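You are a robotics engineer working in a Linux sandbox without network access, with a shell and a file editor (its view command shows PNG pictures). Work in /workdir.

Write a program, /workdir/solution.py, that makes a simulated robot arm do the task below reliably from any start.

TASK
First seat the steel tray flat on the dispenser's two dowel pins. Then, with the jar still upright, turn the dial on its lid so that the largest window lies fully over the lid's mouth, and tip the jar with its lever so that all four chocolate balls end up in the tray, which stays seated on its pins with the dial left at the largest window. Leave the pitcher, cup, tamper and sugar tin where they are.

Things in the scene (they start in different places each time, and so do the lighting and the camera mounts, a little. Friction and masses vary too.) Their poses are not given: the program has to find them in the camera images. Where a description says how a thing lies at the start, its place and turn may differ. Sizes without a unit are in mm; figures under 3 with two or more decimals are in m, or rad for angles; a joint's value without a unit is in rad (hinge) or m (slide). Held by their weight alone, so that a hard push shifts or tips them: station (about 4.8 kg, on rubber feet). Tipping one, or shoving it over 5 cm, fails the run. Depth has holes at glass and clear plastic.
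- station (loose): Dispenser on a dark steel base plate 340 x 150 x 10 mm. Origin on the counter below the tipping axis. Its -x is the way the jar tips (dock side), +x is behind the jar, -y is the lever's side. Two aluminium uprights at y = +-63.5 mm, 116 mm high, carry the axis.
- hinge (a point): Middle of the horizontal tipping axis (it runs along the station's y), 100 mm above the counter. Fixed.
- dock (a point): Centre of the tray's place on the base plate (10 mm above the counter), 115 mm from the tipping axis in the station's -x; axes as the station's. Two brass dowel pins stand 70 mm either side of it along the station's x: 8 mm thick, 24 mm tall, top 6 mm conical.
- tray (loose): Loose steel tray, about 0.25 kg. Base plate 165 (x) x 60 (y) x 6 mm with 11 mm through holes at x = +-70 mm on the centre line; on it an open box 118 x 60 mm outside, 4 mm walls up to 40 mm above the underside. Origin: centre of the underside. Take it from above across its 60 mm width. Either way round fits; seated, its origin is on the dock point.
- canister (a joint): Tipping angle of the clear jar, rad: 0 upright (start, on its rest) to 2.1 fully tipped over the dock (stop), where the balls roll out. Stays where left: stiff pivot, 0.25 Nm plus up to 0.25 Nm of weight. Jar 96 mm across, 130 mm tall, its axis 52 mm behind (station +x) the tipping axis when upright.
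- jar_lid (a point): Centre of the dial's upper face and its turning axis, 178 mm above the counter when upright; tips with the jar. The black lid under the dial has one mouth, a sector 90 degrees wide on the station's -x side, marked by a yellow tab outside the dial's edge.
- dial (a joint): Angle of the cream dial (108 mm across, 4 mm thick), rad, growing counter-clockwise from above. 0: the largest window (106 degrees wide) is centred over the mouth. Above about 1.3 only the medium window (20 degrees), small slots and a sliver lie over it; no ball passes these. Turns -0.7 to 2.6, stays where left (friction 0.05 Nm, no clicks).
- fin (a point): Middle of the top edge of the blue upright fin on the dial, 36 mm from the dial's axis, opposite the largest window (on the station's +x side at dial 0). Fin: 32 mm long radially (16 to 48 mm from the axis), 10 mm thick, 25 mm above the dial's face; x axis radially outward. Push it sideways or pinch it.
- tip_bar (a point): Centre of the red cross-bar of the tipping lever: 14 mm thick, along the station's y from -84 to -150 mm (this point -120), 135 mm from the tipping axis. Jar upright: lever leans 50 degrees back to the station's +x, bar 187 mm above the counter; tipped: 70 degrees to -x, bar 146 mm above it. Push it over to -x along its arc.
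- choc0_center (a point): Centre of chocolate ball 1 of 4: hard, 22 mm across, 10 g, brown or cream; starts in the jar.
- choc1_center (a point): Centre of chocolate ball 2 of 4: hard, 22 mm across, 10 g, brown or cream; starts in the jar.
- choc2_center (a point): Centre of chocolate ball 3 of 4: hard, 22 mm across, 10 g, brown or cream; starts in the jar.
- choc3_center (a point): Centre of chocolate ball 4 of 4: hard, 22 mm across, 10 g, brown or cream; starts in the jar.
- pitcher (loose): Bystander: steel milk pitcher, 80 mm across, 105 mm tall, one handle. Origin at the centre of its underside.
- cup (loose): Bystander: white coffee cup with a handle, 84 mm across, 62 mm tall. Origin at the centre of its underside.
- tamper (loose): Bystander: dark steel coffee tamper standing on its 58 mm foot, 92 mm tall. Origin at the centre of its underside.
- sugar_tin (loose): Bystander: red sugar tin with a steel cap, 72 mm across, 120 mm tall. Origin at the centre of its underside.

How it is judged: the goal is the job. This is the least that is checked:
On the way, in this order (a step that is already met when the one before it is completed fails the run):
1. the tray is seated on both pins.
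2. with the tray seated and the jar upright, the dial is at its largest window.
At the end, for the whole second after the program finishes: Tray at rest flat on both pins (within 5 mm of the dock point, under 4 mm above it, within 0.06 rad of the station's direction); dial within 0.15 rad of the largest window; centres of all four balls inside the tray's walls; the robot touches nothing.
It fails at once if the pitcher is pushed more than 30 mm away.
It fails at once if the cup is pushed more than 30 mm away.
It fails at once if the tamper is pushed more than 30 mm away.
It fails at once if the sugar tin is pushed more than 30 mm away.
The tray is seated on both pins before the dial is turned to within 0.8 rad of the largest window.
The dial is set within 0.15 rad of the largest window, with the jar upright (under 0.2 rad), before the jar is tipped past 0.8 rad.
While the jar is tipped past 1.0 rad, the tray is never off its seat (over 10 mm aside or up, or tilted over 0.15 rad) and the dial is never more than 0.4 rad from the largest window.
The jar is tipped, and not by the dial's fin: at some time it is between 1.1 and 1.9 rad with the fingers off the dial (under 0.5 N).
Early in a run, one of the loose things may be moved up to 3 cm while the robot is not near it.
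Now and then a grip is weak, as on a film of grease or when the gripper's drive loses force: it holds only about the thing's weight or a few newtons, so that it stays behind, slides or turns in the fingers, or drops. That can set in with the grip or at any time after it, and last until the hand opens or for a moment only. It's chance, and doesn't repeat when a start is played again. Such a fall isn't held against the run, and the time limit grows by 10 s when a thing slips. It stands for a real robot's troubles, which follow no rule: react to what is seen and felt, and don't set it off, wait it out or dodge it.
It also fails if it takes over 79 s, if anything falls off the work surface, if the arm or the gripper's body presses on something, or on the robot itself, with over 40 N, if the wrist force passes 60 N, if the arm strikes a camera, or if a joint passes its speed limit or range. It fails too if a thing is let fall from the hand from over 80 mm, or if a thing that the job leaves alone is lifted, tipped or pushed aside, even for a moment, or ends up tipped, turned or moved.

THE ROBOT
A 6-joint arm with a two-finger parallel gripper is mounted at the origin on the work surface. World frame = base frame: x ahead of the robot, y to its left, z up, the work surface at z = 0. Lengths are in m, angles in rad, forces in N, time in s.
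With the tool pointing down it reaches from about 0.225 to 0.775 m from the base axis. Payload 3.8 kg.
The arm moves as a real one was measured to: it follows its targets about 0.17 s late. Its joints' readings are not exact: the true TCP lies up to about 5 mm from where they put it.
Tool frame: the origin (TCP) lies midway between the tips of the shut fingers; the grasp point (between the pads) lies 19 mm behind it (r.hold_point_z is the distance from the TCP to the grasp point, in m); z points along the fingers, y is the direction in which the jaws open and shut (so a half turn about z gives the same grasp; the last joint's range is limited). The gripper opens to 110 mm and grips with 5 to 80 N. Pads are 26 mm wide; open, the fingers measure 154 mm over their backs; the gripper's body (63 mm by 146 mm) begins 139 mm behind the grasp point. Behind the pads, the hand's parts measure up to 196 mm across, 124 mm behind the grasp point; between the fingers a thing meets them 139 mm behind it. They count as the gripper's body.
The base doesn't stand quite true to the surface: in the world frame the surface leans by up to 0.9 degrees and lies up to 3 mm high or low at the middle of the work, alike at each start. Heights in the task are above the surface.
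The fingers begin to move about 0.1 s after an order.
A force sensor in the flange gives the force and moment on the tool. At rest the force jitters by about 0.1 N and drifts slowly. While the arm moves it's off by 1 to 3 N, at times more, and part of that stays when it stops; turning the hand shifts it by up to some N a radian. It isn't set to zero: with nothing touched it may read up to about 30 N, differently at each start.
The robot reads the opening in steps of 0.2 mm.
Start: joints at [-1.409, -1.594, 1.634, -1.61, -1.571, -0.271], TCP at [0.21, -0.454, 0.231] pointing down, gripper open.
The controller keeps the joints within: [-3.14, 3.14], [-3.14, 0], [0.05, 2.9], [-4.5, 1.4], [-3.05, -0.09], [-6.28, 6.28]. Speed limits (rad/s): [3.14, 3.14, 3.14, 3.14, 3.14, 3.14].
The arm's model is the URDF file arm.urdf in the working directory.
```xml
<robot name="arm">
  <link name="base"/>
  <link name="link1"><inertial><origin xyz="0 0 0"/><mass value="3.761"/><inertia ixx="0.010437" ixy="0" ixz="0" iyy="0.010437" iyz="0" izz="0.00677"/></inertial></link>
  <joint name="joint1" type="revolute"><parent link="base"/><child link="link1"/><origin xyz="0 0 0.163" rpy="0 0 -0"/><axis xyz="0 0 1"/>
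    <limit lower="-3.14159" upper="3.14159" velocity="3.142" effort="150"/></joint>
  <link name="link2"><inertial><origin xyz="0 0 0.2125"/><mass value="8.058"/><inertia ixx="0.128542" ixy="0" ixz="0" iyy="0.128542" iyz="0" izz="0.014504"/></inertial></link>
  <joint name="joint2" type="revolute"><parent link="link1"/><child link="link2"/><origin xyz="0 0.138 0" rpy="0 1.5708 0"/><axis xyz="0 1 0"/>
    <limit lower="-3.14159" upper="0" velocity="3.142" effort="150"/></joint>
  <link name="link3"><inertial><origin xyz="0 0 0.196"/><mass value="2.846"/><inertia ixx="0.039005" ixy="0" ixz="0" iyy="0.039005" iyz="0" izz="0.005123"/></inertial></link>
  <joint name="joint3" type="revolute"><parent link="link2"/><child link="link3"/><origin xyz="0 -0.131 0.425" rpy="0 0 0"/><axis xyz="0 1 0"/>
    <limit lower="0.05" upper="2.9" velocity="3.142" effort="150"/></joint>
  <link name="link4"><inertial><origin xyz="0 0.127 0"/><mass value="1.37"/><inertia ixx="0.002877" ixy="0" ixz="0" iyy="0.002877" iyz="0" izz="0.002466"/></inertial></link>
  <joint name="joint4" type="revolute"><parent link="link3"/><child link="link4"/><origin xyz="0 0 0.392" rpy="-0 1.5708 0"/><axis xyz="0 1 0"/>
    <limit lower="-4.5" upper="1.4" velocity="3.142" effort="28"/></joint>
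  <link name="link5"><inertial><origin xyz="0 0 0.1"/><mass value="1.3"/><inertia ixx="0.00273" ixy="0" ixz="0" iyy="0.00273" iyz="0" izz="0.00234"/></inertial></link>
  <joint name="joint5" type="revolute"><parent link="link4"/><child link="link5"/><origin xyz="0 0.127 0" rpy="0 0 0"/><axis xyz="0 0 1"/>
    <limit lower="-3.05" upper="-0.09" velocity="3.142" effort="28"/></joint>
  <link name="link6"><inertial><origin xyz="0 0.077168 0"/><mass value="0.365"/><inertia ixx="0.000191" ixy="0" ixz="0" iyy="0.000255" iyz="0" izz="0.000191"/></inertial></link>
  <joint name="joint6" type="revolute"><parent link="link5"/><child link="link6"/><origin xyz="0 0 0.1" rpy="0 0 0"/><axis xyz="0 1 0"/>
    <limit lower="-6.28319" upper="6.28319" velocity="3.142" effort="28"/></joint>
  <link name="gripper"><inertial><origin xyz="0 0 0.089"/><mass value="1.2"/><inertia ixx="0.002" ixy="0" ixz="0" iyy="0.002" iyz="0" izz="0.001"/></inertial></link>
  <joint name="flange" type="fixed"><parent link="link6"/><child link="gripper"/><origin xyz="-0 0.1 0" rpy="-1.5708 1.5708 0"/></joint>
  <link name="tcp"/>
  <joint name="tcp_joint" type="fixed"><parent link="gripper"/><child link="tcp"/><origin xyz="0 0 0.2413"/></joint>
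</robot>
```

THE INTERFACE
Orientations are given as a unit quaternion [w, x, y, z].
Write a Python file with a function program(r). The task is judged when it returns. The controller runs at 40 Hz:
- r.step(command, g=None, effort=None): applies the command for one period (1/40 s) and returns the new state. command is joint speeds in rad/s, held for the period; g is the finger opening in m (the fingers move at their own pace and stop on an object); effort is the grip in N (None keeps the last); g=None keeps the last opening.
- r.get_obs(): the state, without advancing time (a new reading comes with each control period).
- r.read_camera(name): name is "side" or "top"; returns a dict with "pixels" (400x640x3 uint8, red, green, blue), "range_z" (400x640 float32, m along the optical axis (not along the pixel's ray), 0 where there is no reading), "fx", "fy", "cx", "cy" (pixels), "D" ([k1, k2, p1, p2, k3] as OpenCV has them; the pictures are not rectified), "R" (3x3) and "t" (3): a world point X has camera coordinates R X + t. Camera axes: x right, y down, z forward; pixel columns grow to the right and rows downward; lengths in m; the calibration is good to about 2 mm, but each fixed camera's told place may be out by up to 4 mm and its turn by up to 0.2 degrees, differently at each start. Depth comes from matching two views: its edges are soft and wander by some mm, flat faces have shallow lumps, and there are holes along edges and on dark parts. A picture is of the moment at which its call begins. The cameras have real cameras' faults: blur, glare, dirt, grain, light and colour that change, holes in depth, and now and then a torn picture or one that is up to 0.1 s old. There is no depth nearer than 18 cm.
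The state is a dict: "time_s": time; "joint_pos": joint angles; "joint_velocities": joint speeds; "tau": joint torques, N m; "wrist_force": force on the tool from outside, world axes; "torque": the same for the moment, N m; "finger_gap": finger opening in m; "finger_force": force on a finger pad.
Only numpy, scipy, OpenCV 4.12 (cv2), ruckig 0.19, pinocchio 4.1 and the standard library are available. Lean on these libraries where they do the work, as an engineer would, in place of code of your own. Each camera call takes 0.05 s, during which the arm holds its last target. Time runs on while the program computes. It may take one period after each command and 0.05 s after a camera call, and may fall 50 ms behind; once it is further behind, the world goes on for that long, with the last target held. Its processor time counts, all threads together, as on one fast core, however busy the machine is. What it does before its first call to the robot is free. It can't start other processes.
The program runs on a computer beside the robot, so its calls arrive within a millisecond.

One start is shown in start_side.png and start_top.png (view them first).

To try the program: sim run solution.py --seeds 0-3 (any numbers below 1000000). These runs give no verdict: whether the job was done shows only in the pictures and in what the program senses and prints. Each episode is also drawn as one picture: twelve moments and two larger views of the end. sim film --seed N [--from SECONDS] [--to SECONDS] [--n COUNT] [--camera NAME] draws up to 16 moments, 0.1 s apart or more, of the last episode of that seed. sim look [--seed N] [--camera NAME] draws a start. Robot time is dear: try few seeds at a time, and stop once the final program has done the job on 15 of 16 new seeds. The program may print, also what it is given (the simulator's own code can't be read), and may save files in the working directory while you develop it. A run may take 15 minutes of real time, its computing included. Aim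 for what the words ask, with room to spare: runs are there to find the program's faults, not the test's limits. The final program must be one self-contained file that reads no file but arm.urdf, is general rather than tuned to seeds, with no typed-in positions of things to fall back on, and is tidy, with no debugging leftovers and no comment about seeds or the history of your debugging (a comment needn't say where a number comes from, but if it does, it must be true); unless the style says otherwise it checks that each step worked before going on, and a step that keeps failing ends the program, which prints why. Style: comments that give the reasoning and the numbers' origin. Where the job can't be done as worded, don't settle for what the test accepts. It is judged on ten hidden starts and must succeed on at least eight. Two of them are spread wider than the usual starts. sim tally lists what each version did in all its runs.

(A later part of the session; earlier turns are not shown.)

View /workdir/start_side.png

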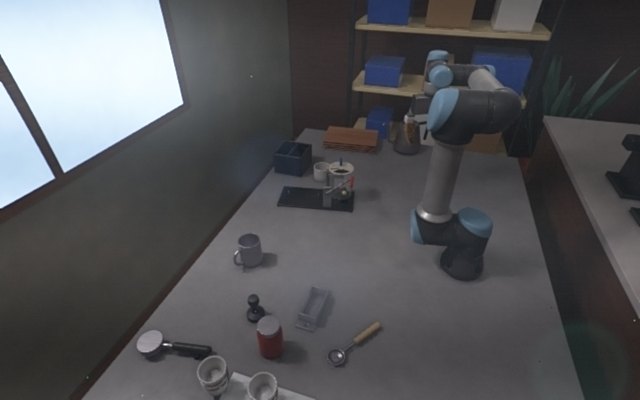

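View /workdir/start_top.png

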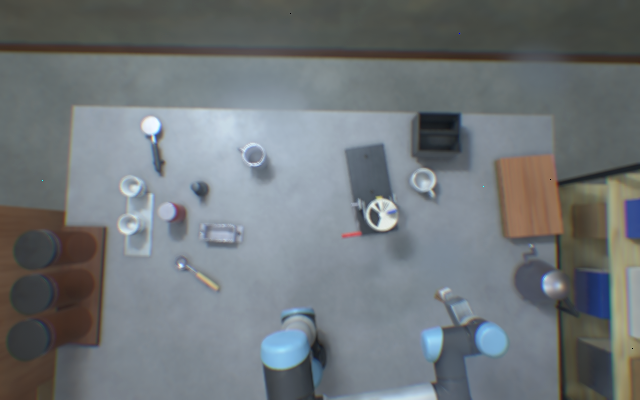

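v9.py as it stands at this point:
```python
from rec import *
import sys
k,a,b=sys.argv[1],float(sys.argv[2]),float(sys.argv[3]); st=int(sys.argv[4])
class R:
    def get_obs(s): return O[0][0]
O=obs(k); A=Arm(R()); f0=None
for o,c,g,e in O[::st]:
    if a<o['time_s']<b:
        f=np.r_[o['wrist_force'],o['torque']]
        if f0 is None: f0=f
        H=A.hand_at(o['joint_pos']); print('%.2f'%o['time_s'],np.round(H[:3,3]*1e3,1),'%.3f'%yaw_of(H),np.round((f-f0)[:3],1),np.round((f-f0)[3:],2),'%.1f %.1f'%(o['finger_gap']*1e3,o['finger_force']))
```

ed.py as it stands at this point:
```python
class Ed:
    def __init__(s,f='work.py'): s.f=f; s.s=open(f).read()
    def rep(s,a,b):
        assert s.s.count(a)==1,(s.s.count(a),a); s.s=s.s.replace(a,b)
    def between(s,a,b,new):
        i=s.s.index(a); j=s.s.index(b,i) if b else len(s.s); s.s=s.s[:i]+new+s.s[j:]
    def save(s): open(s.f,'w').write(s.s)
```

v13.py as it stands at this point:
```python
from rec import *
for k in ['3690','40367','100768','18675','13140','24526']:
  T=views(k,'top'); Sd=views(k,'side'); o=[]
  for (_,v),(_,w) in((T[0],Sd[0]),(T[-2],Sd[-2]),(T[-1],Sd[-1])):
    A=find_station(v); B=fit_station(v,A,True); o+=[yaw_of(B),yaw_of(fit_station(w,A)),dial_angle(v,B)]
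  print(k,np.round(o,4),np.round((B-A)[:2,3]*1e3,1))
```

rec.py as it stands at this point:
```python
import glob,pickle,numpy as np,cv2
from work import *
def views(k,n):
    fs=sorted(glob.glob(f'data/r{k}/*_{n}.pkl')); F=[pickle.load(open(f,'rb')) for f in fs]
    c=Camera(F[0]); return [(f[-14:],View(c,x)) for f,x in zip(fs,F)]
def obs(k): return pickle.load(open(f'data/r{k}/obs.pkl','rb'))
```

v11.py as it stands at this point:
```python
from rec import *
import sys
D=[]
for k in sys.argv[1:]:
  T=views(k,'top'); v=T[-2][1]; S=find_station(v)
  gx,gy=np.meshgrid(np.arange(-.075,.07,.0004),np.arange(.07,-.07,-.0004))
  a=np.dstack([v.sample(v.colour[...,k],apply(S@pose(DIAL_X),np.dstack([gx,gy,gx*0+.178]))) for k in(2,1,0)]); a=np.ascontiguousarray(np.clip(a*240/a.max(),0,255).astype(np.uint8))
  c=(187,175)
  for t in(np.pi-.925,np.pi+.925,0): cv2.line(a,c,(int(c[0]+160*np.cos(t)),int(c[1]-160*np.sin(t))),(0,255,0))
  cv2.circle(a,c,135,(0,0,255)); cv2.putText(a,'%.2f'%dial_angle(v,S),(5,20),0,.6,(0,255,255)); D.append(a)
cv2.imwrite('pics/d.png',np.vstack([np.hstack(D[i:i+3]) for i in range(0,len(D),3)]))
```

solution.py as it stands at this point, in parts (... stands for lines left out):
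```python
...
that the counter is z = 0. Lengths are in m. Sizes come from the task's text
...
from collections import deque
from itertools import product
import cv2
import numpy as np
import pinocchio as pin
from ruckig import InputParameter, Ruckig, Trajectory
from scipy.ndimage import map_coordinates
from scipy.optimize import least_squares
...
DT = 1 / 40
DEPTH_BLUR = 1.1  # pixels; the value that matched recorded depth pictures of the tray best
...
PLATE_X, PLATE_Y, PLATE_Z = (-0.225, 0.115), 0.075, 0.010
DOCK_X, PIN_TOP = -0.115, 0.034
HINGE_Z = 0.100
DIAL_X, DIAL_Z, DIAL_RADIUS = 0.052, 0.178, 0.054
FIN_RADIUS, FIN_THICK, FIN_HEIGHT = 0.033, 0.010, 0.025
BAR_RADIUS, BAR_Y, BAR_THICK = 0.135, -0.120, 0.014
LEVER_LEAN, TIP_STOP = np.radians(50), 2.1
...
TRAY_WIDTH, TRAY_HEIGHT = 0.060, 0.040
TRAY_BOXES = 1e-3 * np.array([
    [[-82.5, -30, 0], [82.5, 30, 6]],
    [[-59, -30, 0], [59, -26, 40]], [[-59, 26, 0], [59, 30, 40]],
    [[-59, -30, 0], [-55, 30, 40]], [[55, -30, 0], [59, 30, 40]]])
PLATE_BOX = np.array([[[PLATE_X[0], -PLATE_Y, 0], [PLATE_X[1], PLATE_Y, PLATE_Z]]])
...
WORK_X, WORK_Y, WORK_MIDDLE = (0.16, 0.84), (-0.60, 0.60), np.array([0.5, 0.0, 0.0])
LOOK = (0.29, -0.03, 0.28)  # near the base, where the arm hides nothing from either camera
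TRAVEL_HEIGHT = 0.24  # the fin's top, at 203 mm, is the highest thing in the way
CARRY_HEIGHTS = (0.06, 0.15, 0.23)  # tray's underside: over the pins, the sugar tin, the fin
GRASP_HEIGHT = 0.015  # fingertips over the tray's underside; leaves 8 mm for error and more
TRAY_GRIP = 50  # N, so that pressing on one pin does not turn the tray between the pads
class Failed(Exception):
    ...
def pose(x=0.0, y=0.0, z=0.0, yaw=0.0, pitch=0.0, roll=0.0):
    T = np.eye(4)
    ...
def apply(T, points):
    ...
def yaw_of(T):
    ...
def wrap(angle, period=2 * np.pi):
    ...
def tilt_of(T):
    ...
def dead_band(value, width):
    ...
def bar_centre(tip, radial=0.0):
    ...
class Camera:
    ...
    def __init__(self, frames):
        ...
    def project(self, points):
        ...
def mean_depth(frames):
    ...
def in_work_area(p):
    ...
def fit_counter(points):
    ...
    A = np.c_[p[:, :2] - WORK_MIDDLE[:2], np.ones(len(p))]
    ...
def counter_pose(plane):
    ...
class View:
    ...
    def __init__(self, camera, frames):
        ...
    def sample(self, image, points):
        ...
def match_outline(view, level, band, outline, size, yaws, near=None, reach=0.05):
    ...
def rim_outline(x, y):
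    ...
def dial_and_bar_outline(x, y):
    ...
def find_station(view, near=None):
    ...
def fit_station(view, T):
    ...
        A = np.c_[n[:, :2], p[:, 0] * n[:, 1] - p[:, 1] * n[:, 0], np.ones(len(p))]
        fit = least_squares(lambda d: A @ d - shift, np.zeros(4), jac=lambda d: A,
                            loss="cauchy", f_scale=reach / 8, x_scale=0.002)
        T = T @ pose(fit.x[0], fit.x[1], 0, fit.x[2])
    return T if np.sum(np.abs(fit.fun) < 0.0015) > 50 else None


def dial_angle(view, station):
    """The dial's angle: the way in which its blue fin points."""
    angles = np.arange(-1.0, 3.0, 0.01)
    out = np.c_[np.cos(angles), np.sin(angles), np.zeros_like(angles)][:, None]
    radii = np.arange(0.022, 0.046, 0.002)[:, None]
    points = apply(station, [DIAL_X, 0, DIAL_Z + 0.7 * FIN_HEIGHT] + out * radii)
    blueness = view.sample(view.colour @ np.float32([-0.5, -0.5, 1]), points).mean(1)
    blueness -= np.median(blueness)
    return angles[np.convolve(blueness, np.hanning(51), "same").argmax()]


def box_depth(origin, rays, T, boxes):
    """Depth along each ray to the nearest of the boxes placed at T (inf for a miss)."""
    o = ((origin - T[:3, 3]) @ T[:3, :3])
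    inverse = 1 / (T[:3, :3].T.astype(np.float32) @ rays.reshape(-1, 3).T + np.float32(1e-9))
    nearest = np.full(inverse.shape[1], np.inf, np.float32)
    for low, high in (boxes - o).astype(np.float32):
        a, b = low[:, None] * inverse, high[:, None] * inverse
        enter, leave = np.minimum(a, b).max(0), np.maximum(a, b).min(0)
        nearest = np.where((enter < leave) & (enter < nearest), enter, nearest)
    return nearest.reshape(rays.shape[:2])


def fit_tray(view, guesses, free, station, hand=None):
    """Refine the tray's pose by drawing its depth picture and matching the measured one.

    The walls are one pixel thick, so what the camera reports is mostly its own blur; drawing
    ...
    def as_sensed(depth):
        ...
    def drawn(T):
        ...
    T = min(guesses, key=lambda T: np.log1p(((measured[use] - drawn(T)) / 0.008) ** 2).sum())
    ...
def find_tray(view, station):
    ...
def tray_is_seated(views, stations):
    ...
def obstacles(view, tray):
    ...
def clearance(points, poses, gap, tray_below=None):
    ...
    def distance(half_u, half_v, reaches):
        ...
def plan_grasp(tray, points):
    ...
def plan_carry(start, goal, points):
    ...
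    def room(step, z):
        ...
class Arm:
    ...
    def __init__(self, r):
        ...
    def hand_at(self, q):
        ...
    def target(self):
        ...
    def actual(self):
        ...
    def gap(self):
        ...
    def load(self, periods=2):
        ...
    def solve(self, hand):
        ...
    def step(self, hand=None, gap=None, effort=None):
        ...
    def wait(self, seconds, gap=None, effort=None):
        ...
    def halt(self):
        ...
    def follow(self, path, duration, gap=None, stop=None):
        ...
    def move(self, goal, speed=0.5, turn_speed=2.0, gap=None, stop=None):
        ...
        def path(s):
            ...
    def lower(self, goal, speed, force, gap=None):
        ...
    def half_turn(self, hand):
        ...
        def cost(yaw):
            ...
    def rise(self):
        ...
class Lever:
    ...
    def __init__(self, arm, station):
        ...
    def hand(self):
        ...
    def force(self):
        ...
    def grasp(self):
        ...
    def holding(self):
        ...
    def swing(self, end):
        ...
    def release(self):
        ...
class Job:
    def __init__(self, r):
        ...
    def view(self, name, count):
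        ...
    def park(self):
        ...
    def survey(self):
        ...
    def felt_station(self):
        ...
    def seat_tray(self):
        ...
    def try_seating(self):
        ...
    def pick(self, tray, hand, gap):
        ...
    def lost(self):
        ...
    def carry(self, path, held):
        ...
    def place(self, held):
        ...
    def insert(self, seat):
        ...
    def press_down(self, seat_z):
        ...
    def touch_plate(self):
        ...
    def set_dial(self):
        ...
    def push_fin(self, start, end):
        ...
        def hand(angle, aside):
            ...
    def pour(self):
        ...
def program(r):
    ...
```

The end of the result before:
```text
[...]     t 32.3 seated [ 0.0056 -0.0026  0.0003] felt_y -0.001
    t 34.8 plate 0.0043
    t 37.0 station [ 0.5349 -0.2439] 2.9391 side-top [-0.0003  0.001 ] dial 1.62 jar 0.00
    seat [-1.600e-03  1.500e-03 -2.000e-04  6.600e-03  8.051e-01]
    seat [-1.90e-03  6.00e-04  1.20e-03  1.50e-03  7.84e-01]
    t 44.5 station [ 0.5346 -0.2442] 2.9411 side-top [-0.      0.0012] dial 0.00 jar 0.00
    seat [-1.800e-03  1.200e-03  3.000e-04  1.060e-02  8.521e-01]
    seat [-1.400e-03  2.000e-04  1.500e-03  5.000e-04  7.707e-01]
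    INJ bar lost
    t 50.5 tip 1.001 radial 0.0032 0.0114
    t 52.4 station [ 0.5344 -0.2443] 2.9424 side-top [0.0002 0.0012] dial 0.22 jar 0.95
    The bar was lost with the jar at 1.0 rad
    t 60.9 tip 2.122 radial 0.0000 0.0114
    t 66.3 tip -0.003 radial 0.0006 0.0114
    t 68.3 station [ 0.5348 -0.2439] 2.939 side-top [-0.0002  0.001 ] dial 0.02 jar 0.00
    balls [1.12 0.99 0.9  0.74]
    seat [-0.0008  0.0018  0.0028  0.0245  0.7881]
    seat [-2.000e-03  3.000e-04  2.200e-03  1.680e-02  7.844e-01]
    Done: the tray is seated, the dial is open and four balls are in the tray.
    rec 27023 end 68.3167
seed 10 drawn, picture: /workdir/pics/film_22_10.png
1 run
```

```bash
cd /workdir; ls data/r42892 | grep top; cat > v14.py <<'E'
from rec import *
import sys,os
D=[]
for k,ts in(('42892',('037','044','051')),('27023',('036','043','067'))):
  import time
  fs=sorted(glob.glob(f'data/r{k}/*_top.pkl')); new=max(map(os.path.getmtime,fs))
  for f in glob.glob(f'data/r{k}/*'):
      if os.path.getmtime(f)<new-15: os.remove(f)
  T=views(k,'top'); print([t for t,_ in T])
  for t,v in T[-4:-1] if k=='42892' else (T[-4],T[-3],T[-1]):
    S0=find_station(v); S=fit_station(v,S0,True)
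    gx,gy=np.meshgrid(np.arange(-.075,.07,.0004),np.arange(.07,-.07,-.0004))
    a=np.dstack([v.sample(v.colour[...,k],apply(S@pose(DIAL_X),np.dstack([gx,gy,gx*0+.178]))) for k in(2,1,0)]); a=np.ascontiguousarray(np.clip(a*240/a.max(),0,255).astype(np.uint8))
    c=(187,175)
    for t in(np.pi-.925,np.pi+.925,0): cv2.line(a,c,(int(c[0]+160*np.cos(t)),int(c[1]-160*np.sin(t))),(0,255,0))
    cv2.circle(a,c,135,(0,0,255)); cv2.putText(a,'%.2f %.2f'%(dial_angle(v,S),dial_angle(v,S0)),(5,20),0,.6,(0,155,0)); D.append(a)
cv2.imwrite('pics/d.png',np.vstack([np.hstack(D[i:i+3]) for i in range(0,len(D),3)]))
E
python3 v14.py; python3 v9.py 42892 40.3 43.9 4; python3 v9.py 42892 32.9 34.2 4
```

View /workdir/pics/d.png

```text
001.7_top.pkl
004.5_top.pkl
006.5_top.pkl
009.2_top.pkl
020.6_top.pkl
021.6_top.pkl
029.6_top.pkl
038.0_top.pkl
045.4_top.pkl
051.8_top.pkl
068.4_top.pkl
081.8_top.pkl
['/001.7_top.pkl', '/004.5_top.pkl', '/006.5_top.pkl', '/009.2_top.pkl', '/020.6_top.pkl', '/038.0_top.pkl', '/045.4_top.pkl', '/051.8_top.pkl', '/068.4_top.pkl']
['/001.7_top.pkl', '/004.7_top.pkl', '/006.7_top.pkl', '/009.4_top.pkl', '/037.0_top.pkl', '/044.5_top.pkl', '/052.4_top.pkl', '/068.3_top.pkl']
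40.38 [ 506.8 -149.8  219.7] 1.828 [0. 0. 0.] [0. 0. 0.] 36.0 0.0
40.48 [ 506.9 -149.8  219.4] 1.828 [0.  0.  0.2] [-0.01  0.   -0.  ] 36.0 0.0
40.58 [ 506.9 -149.9  218.7] 1.828 [0.6 0.2 0.2] [ 0.    0.01 -0.01] 36.0 0.0
40.67 [ 506.9 -149.8  216.9] 1.828 [ 0.7  0.2 -0.3] [ 0.01 -0.   -0.01] 36.0 0.0
40.77 [ 506.8 -149.8  214.2] 1.828 [ 0.9  0.3 -0.7] [ 0.01 -0.01 -0.02] 36.0 0.0
40.88 [ 506.8 -149.8  210.9] 1.828 [ 0.5  0.2 -0.5] [ 0.01 -0.01  0.02] 36.0 0.0
40.98 [ 506.8 -149.7  207.5] 1.828 [ 0.1 -0.5 -0.3] [0.01 0.01 0.01] 36.0 0.0
41.08 [ 506.7 -149.7  204. ] 1.828 [0.2 0.2 0.2] [0.   0.01 0.01] 36.0 0.0
41.17 [ 506.7 -149.7  200.5] 1.828 [ 0.9 -0.1  0.3] [-0.01  0.02 -0.  ] 36.0 0.0
41.27 [ 506.7 -149.6  197.1] 1.828 [ 0.1  0.4 -0.9] [ 0.02  0.   -0.  ] 36.0 0.0
41.38 [ 506.7 -149.6  194.3] 1.828 [ 0.4 -0.2 -0.7] [0.02 0.02 0.  ] 36.0 0.0
41.48 [ 506.6 -149.6  192.5] 1.828 [ 0.5  0.6 -0.6] [ 0.01  0.   -0.02] 36.0 0.0
41.58 [ 506.6 -149.6  191.7] 1.828 [ 0.5  0.2 -0.3] [ 0.01 -0.01  0.02] 36.0 0.0
41.67 [ 506.4 -149.7  191.5] 1.822 [ 0.7  0.2 -0.2] [ 0.01 -0.03  0.01] 36.0 0.0
41.77 [ 505.  -150.   191.4] 1.793 [ 0.3  0.3 -0.6] [ 0.02 -0.06  0.  ] 36.0 0.0
41.88 [ 502.  -150.4  191.3] 1.729 [ 0.5 -0.3 -0.2] [-0.01 -0.04  0.04] 36.0 0.0
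41.98 [ 497.7 -150.6  191.4] 1.637 [ 1.1 -1.  -1. ] [-0.01 -0.04  0.04] 36.0 0.0
42.08 [ 492.8 -150.2  191.5] 1.534 [ 0.  -1.4 -0.6] [-0.02 -0.03  0.04] 36.0 0.0
42.17 [ 488.  -149.2  191.6] 1.426 [ 0.5 -2.4 -0.5] [-0.34 -0.58  0.06] 36.0 0.8
42.27 [ 483.1 -147.5  191.7] 1.317 [ 1.1 -3.5 -0.5] [-0.46 -0.57  0.08] 36.0 0.8
42.38 [ 478.4 -145.   191.8] 1.207 [ 1.1 -3.  -1. ] [-0.56 -0.52  0.09] 36.0 0.8
42.48 [ 474.2 -141.9  191.8] 1.097 [ 0.1 -4.7 -1. ] [-0.64 -0.45  0.12] 36.0 0.8
42.58 [ 470.9 -138.6  191.9] 0.987 [-1.4 -4.  -0.5] [-0.7  -0.35  0.13] 36.0 0.8
42.67 [ 468.5 -135.2  192. ] 0.877 [-1.4 -4.5 -0.8] [-0.77 -0.28  0.16] 36.0 0.8
42.77 [ 466.8 -131.8  192. ] 0.767 [-2.2 -5.2 -1.6] [-0.85 -0.22  0.16] 36.0 0.9
42.88 [ 465.5 -128.2  192. ] 0.657 [-2.4 -4.7 -0.5] [-0.87 -0.12  0.19] 36.0 0.9
42.98 [ 464.6 -124.5  192. ] 0.547 [-3.5 -4.3 -0. ] [-0.89 -0.01  0.2 ] 36.0 0.9
43.08 [ 464.2 -120.7  192. ] 0.437 [-4.5 -4.5 -1.4] [-0.91  0.05  0.21] 36.0 0.9
43.17 [ 464.1 -117.   192. ] 0.330 [-5.6 -4.8 -0.6] [-0.9   0.18  0.23] 36.0 0.9
43.27 [ 464.4 -114.   192.1] 0.241 [-5.4 -3.6 -0.9] [-0.86  0.24  0.22] 36.0 0.9
43.38 [ 464.6 -112.   192. ] 0.186 [-6.2 -3.9 -0.6] [-0.77  0.27  0.25] 36.0 0.8
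43.48 [ 464.8 -111.2  192.1] 0.161 [-6.4 -4.1 -1. ] [-0.76  0.28  0.26] 36.0 0.8
43.58 [ 464.8 -110.9  192.1] 0.152 [-6.3 -4.  -1.1] [-0.73  0.25  0.25] 36.0 0.8
43.67 [ 464.8 -110.8  192. ] 0.149 [-6.  -3.7 -0.9] [-0.73  0.24  0.25] 36.0 0.8
43.77 [ 464.8 -110.9  192. ] 0.148 [-5.8 -3.3 -1. ] [-0.62  0.2   0.26] 36.0 0.6
43.88 [ 465.1 -111.8  192. ] 0.148 [-5.1 -1.4 -0.3] [-0.1  -0.08  0.26] 36.0 0.0
32.95 [640.3 -96.   40.1] -2.995 [0. 0. 0.] [0. 0. 0.] 57.8 50.0
33.05 [640.3 -96.   38.2] -2.995 [ 0.3 -0.1 -0. ] [-0.02  0.01 -0.01] 57.8 50.0
33.15 [640.3 -96.   36.5] -2.995 [ 0.2 -0.6 -0.2] [-0.01  0.   -0.02] 57.8 50.0
33.25 [640.3 -96.   35.2] -2.995 [ 0.2 -0.4 -0.7] [-0.02  0.01 -0.03] 57.8 50.0
33.35 [640.3 -96.   34.1] -2.995 [-0.1  0.1 -0.6] [-0.02  0.   -0.01] 57.8 50.0
33.45 [640.3 -96.   33. ] -2.995 [ 0.6 -0.   1.1] [ 0.07 -0.14 -0.01] 57.8 50.0
33.55 [640.5 -96.   32.3] -2.995 [-1.6  2.9 11.2] [ 0.6   0.95 -0.09] 57.8 50.0
33.65 [640.5 -96.   32.3] -2.995 [-2.3  2.2 10.5] [ 0.49  1.18 -0.12] 57.8 50.0
33.75 [640.5 -95.9  32.3] -2.995 [0.  1.3 7.8] [ 0.26  0.5  -0.08] 57.8 50.0
33.85 [640.5 -95.9  32.3] -2.995 [0.9 1.2 7.1] [ 0.12  0.17 -0.05] 57.8 50.0
33.95 [640.2 -95.8  32. ] -2.995 [ 0.2 -0.3  2.1] [-0.01 -0.02 -0.  ] 71.4 0.0
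34.05 [640.1 -95.8  31.8] -2.995 [-0.2 -0.   2.2] [-0.   -0.04 -0.  ] 77.2 0.0
34.15 [640.1 -95.8  31.8] -2.995 [-0.4 -0.3  2. ] [-0.02 -0.03 -0.03] 78.0 0.0
```

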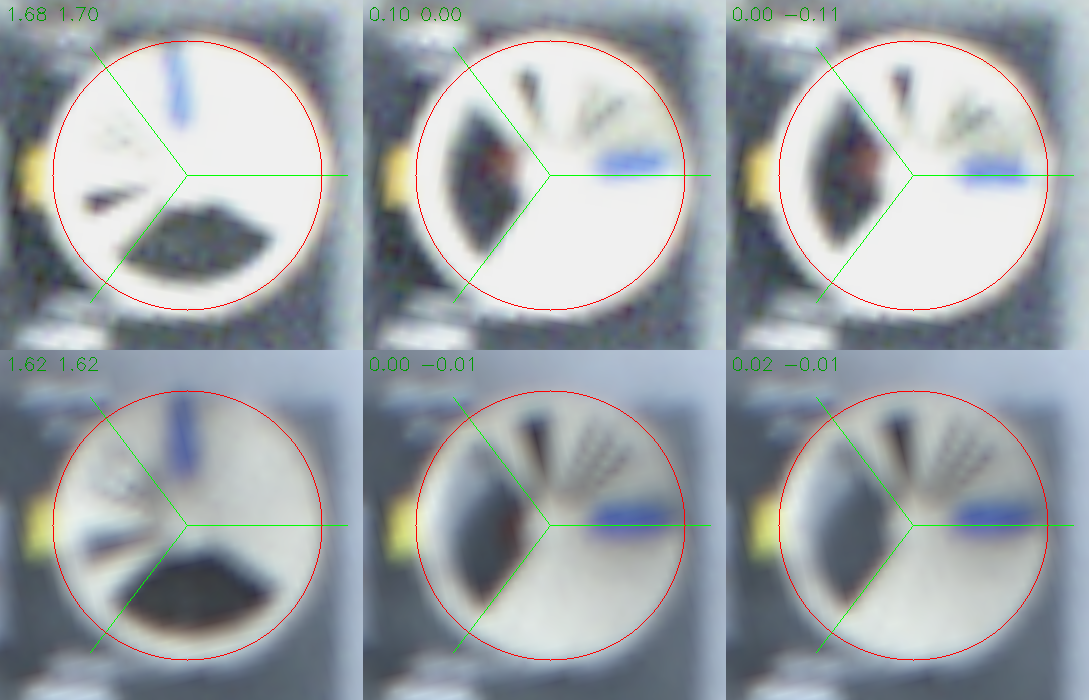

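```bash
cd /workdir; python3 - <<'E'
from ed import Ed
e=Ed()
e.between("def dial_angle","def jar_angle",'''def dial_angle(view, station):
    """The dial's angle, from its blue fin and the two edges of the largest window opposite."""
    def around(image, angles, radii, z):
        out = np.c_[np.cos(angles), np.sin(angles), np.zeros_like(angles)][:, None]
        return view.sample(image, apply(station, [DIAL_X, 0, z] + out * radii[:, None])).mean(1)

    angles = np.arange(-1.0, 3.0, 0.01)
    blueness = around(view.colour @ np.float32([-0.5, -0.5, 1]), angles,
                      np.arange(0.022, 0.046, 0.002), DIAL_Z + 0.7 * FIN_HEIGHT)
    fin = angles[np.convolve(blueness - np.median(blueness), np.hanning(51), "same").argmax()]
    offsets, edges = np.arange(-0.3, 0.3, 0.01), []
    for side in (-1, 1):
        grey = around(view.colour.mean(2), fin + np.pi + side * (WINDOW_HALF + offsets),
                      np.arange(0.028, 0.039, 0.002), DIAL_Z)
        rise = np.convolve(np.gradient(grey), np.hanning(15), "same")
        edges.append(fin + side * offsets[rise.argmax()])
    # A sideways error in the dial's centre turns the fin one way and the edges 0.6 times
    # (the cosine of the window's half angle) as much the other way, so this mix cancels it.
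    return (np.mean(edges) + np.cos(WINDOW_HALF) * fin) / (1 + np.cos(WINDOW_HALF))


''')
e.rep("FIN_MIDDLE, FIN_THICK","WINDOW_HALF = np.radians(53)\nFIN_MIDDLE, FIN_THICK")
e.save()
E
cat > v13.py <<'E'
from rec import *
import sys
for k in ['3690','40367','100768','18675','13140','24526','42892','27023','418']:
  T=views(k,'top'); o=[]
  for (_,v) in(T[0],T[-3] if k in('42892','27023') else T[-2],T[-1]):
    A=find_station(v); B=fit_station(v,A,True); o.append([dial_angle(v,A),dial_angle(v,B),dial_angle(v,B@pose(y=.003)),dial_angle(v,B@pose(y=-.003))])
  print(k,*np.round(o,3))
E
python3 v13.py
```

```text
3690 [1.726 1.757 1.758 1.759] [0.097 0.106 0.107 0.112] [0.055 0.119 0.11  0.121]
40367 [1.402 1.405 1.404 1.399] [ 0.026  0.023 -0.024  0.023] [ 0.019  0.023 -0.017  0.026]
100768 [2.101 2.099 2.102 2.099] [ 0.004 -0.001  0.003  0.005] [ 0.003 -0.001 -0.004  0.005]
18675 [1.939 1.941 1.934 1.946] [-0.011 -0.01  -0.016 -0.001] [-0.011 -0.014 -0.016  0.002]
13140 [2.135 2.142 2.139 2.142] [0.014 0.015 0.016 0.018] [0.014 0.019 0.016 0.018]
24526 [1.618 1.62  1.62  1.623] [0.071 0.071 0.055 0.08 ] [0.071 0.071 0.055 0.073]
42892 [1.659 1.671 1.668 1.664] [0.069 0.094 0.088 0.096] [-0.049 -0.029 -0.028 -0.01 ]
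27023 [1.632 1.638 1.635 1.638] [-0.019 -0.019 -0.021 -0.012] [-0.016 -0.011 -0.014 -0.012]
418 [2.313 2.334 2.334 2.311] [0.014 0.015 0.009 0.011] [0.02  0.015 0.012 0.011]
```

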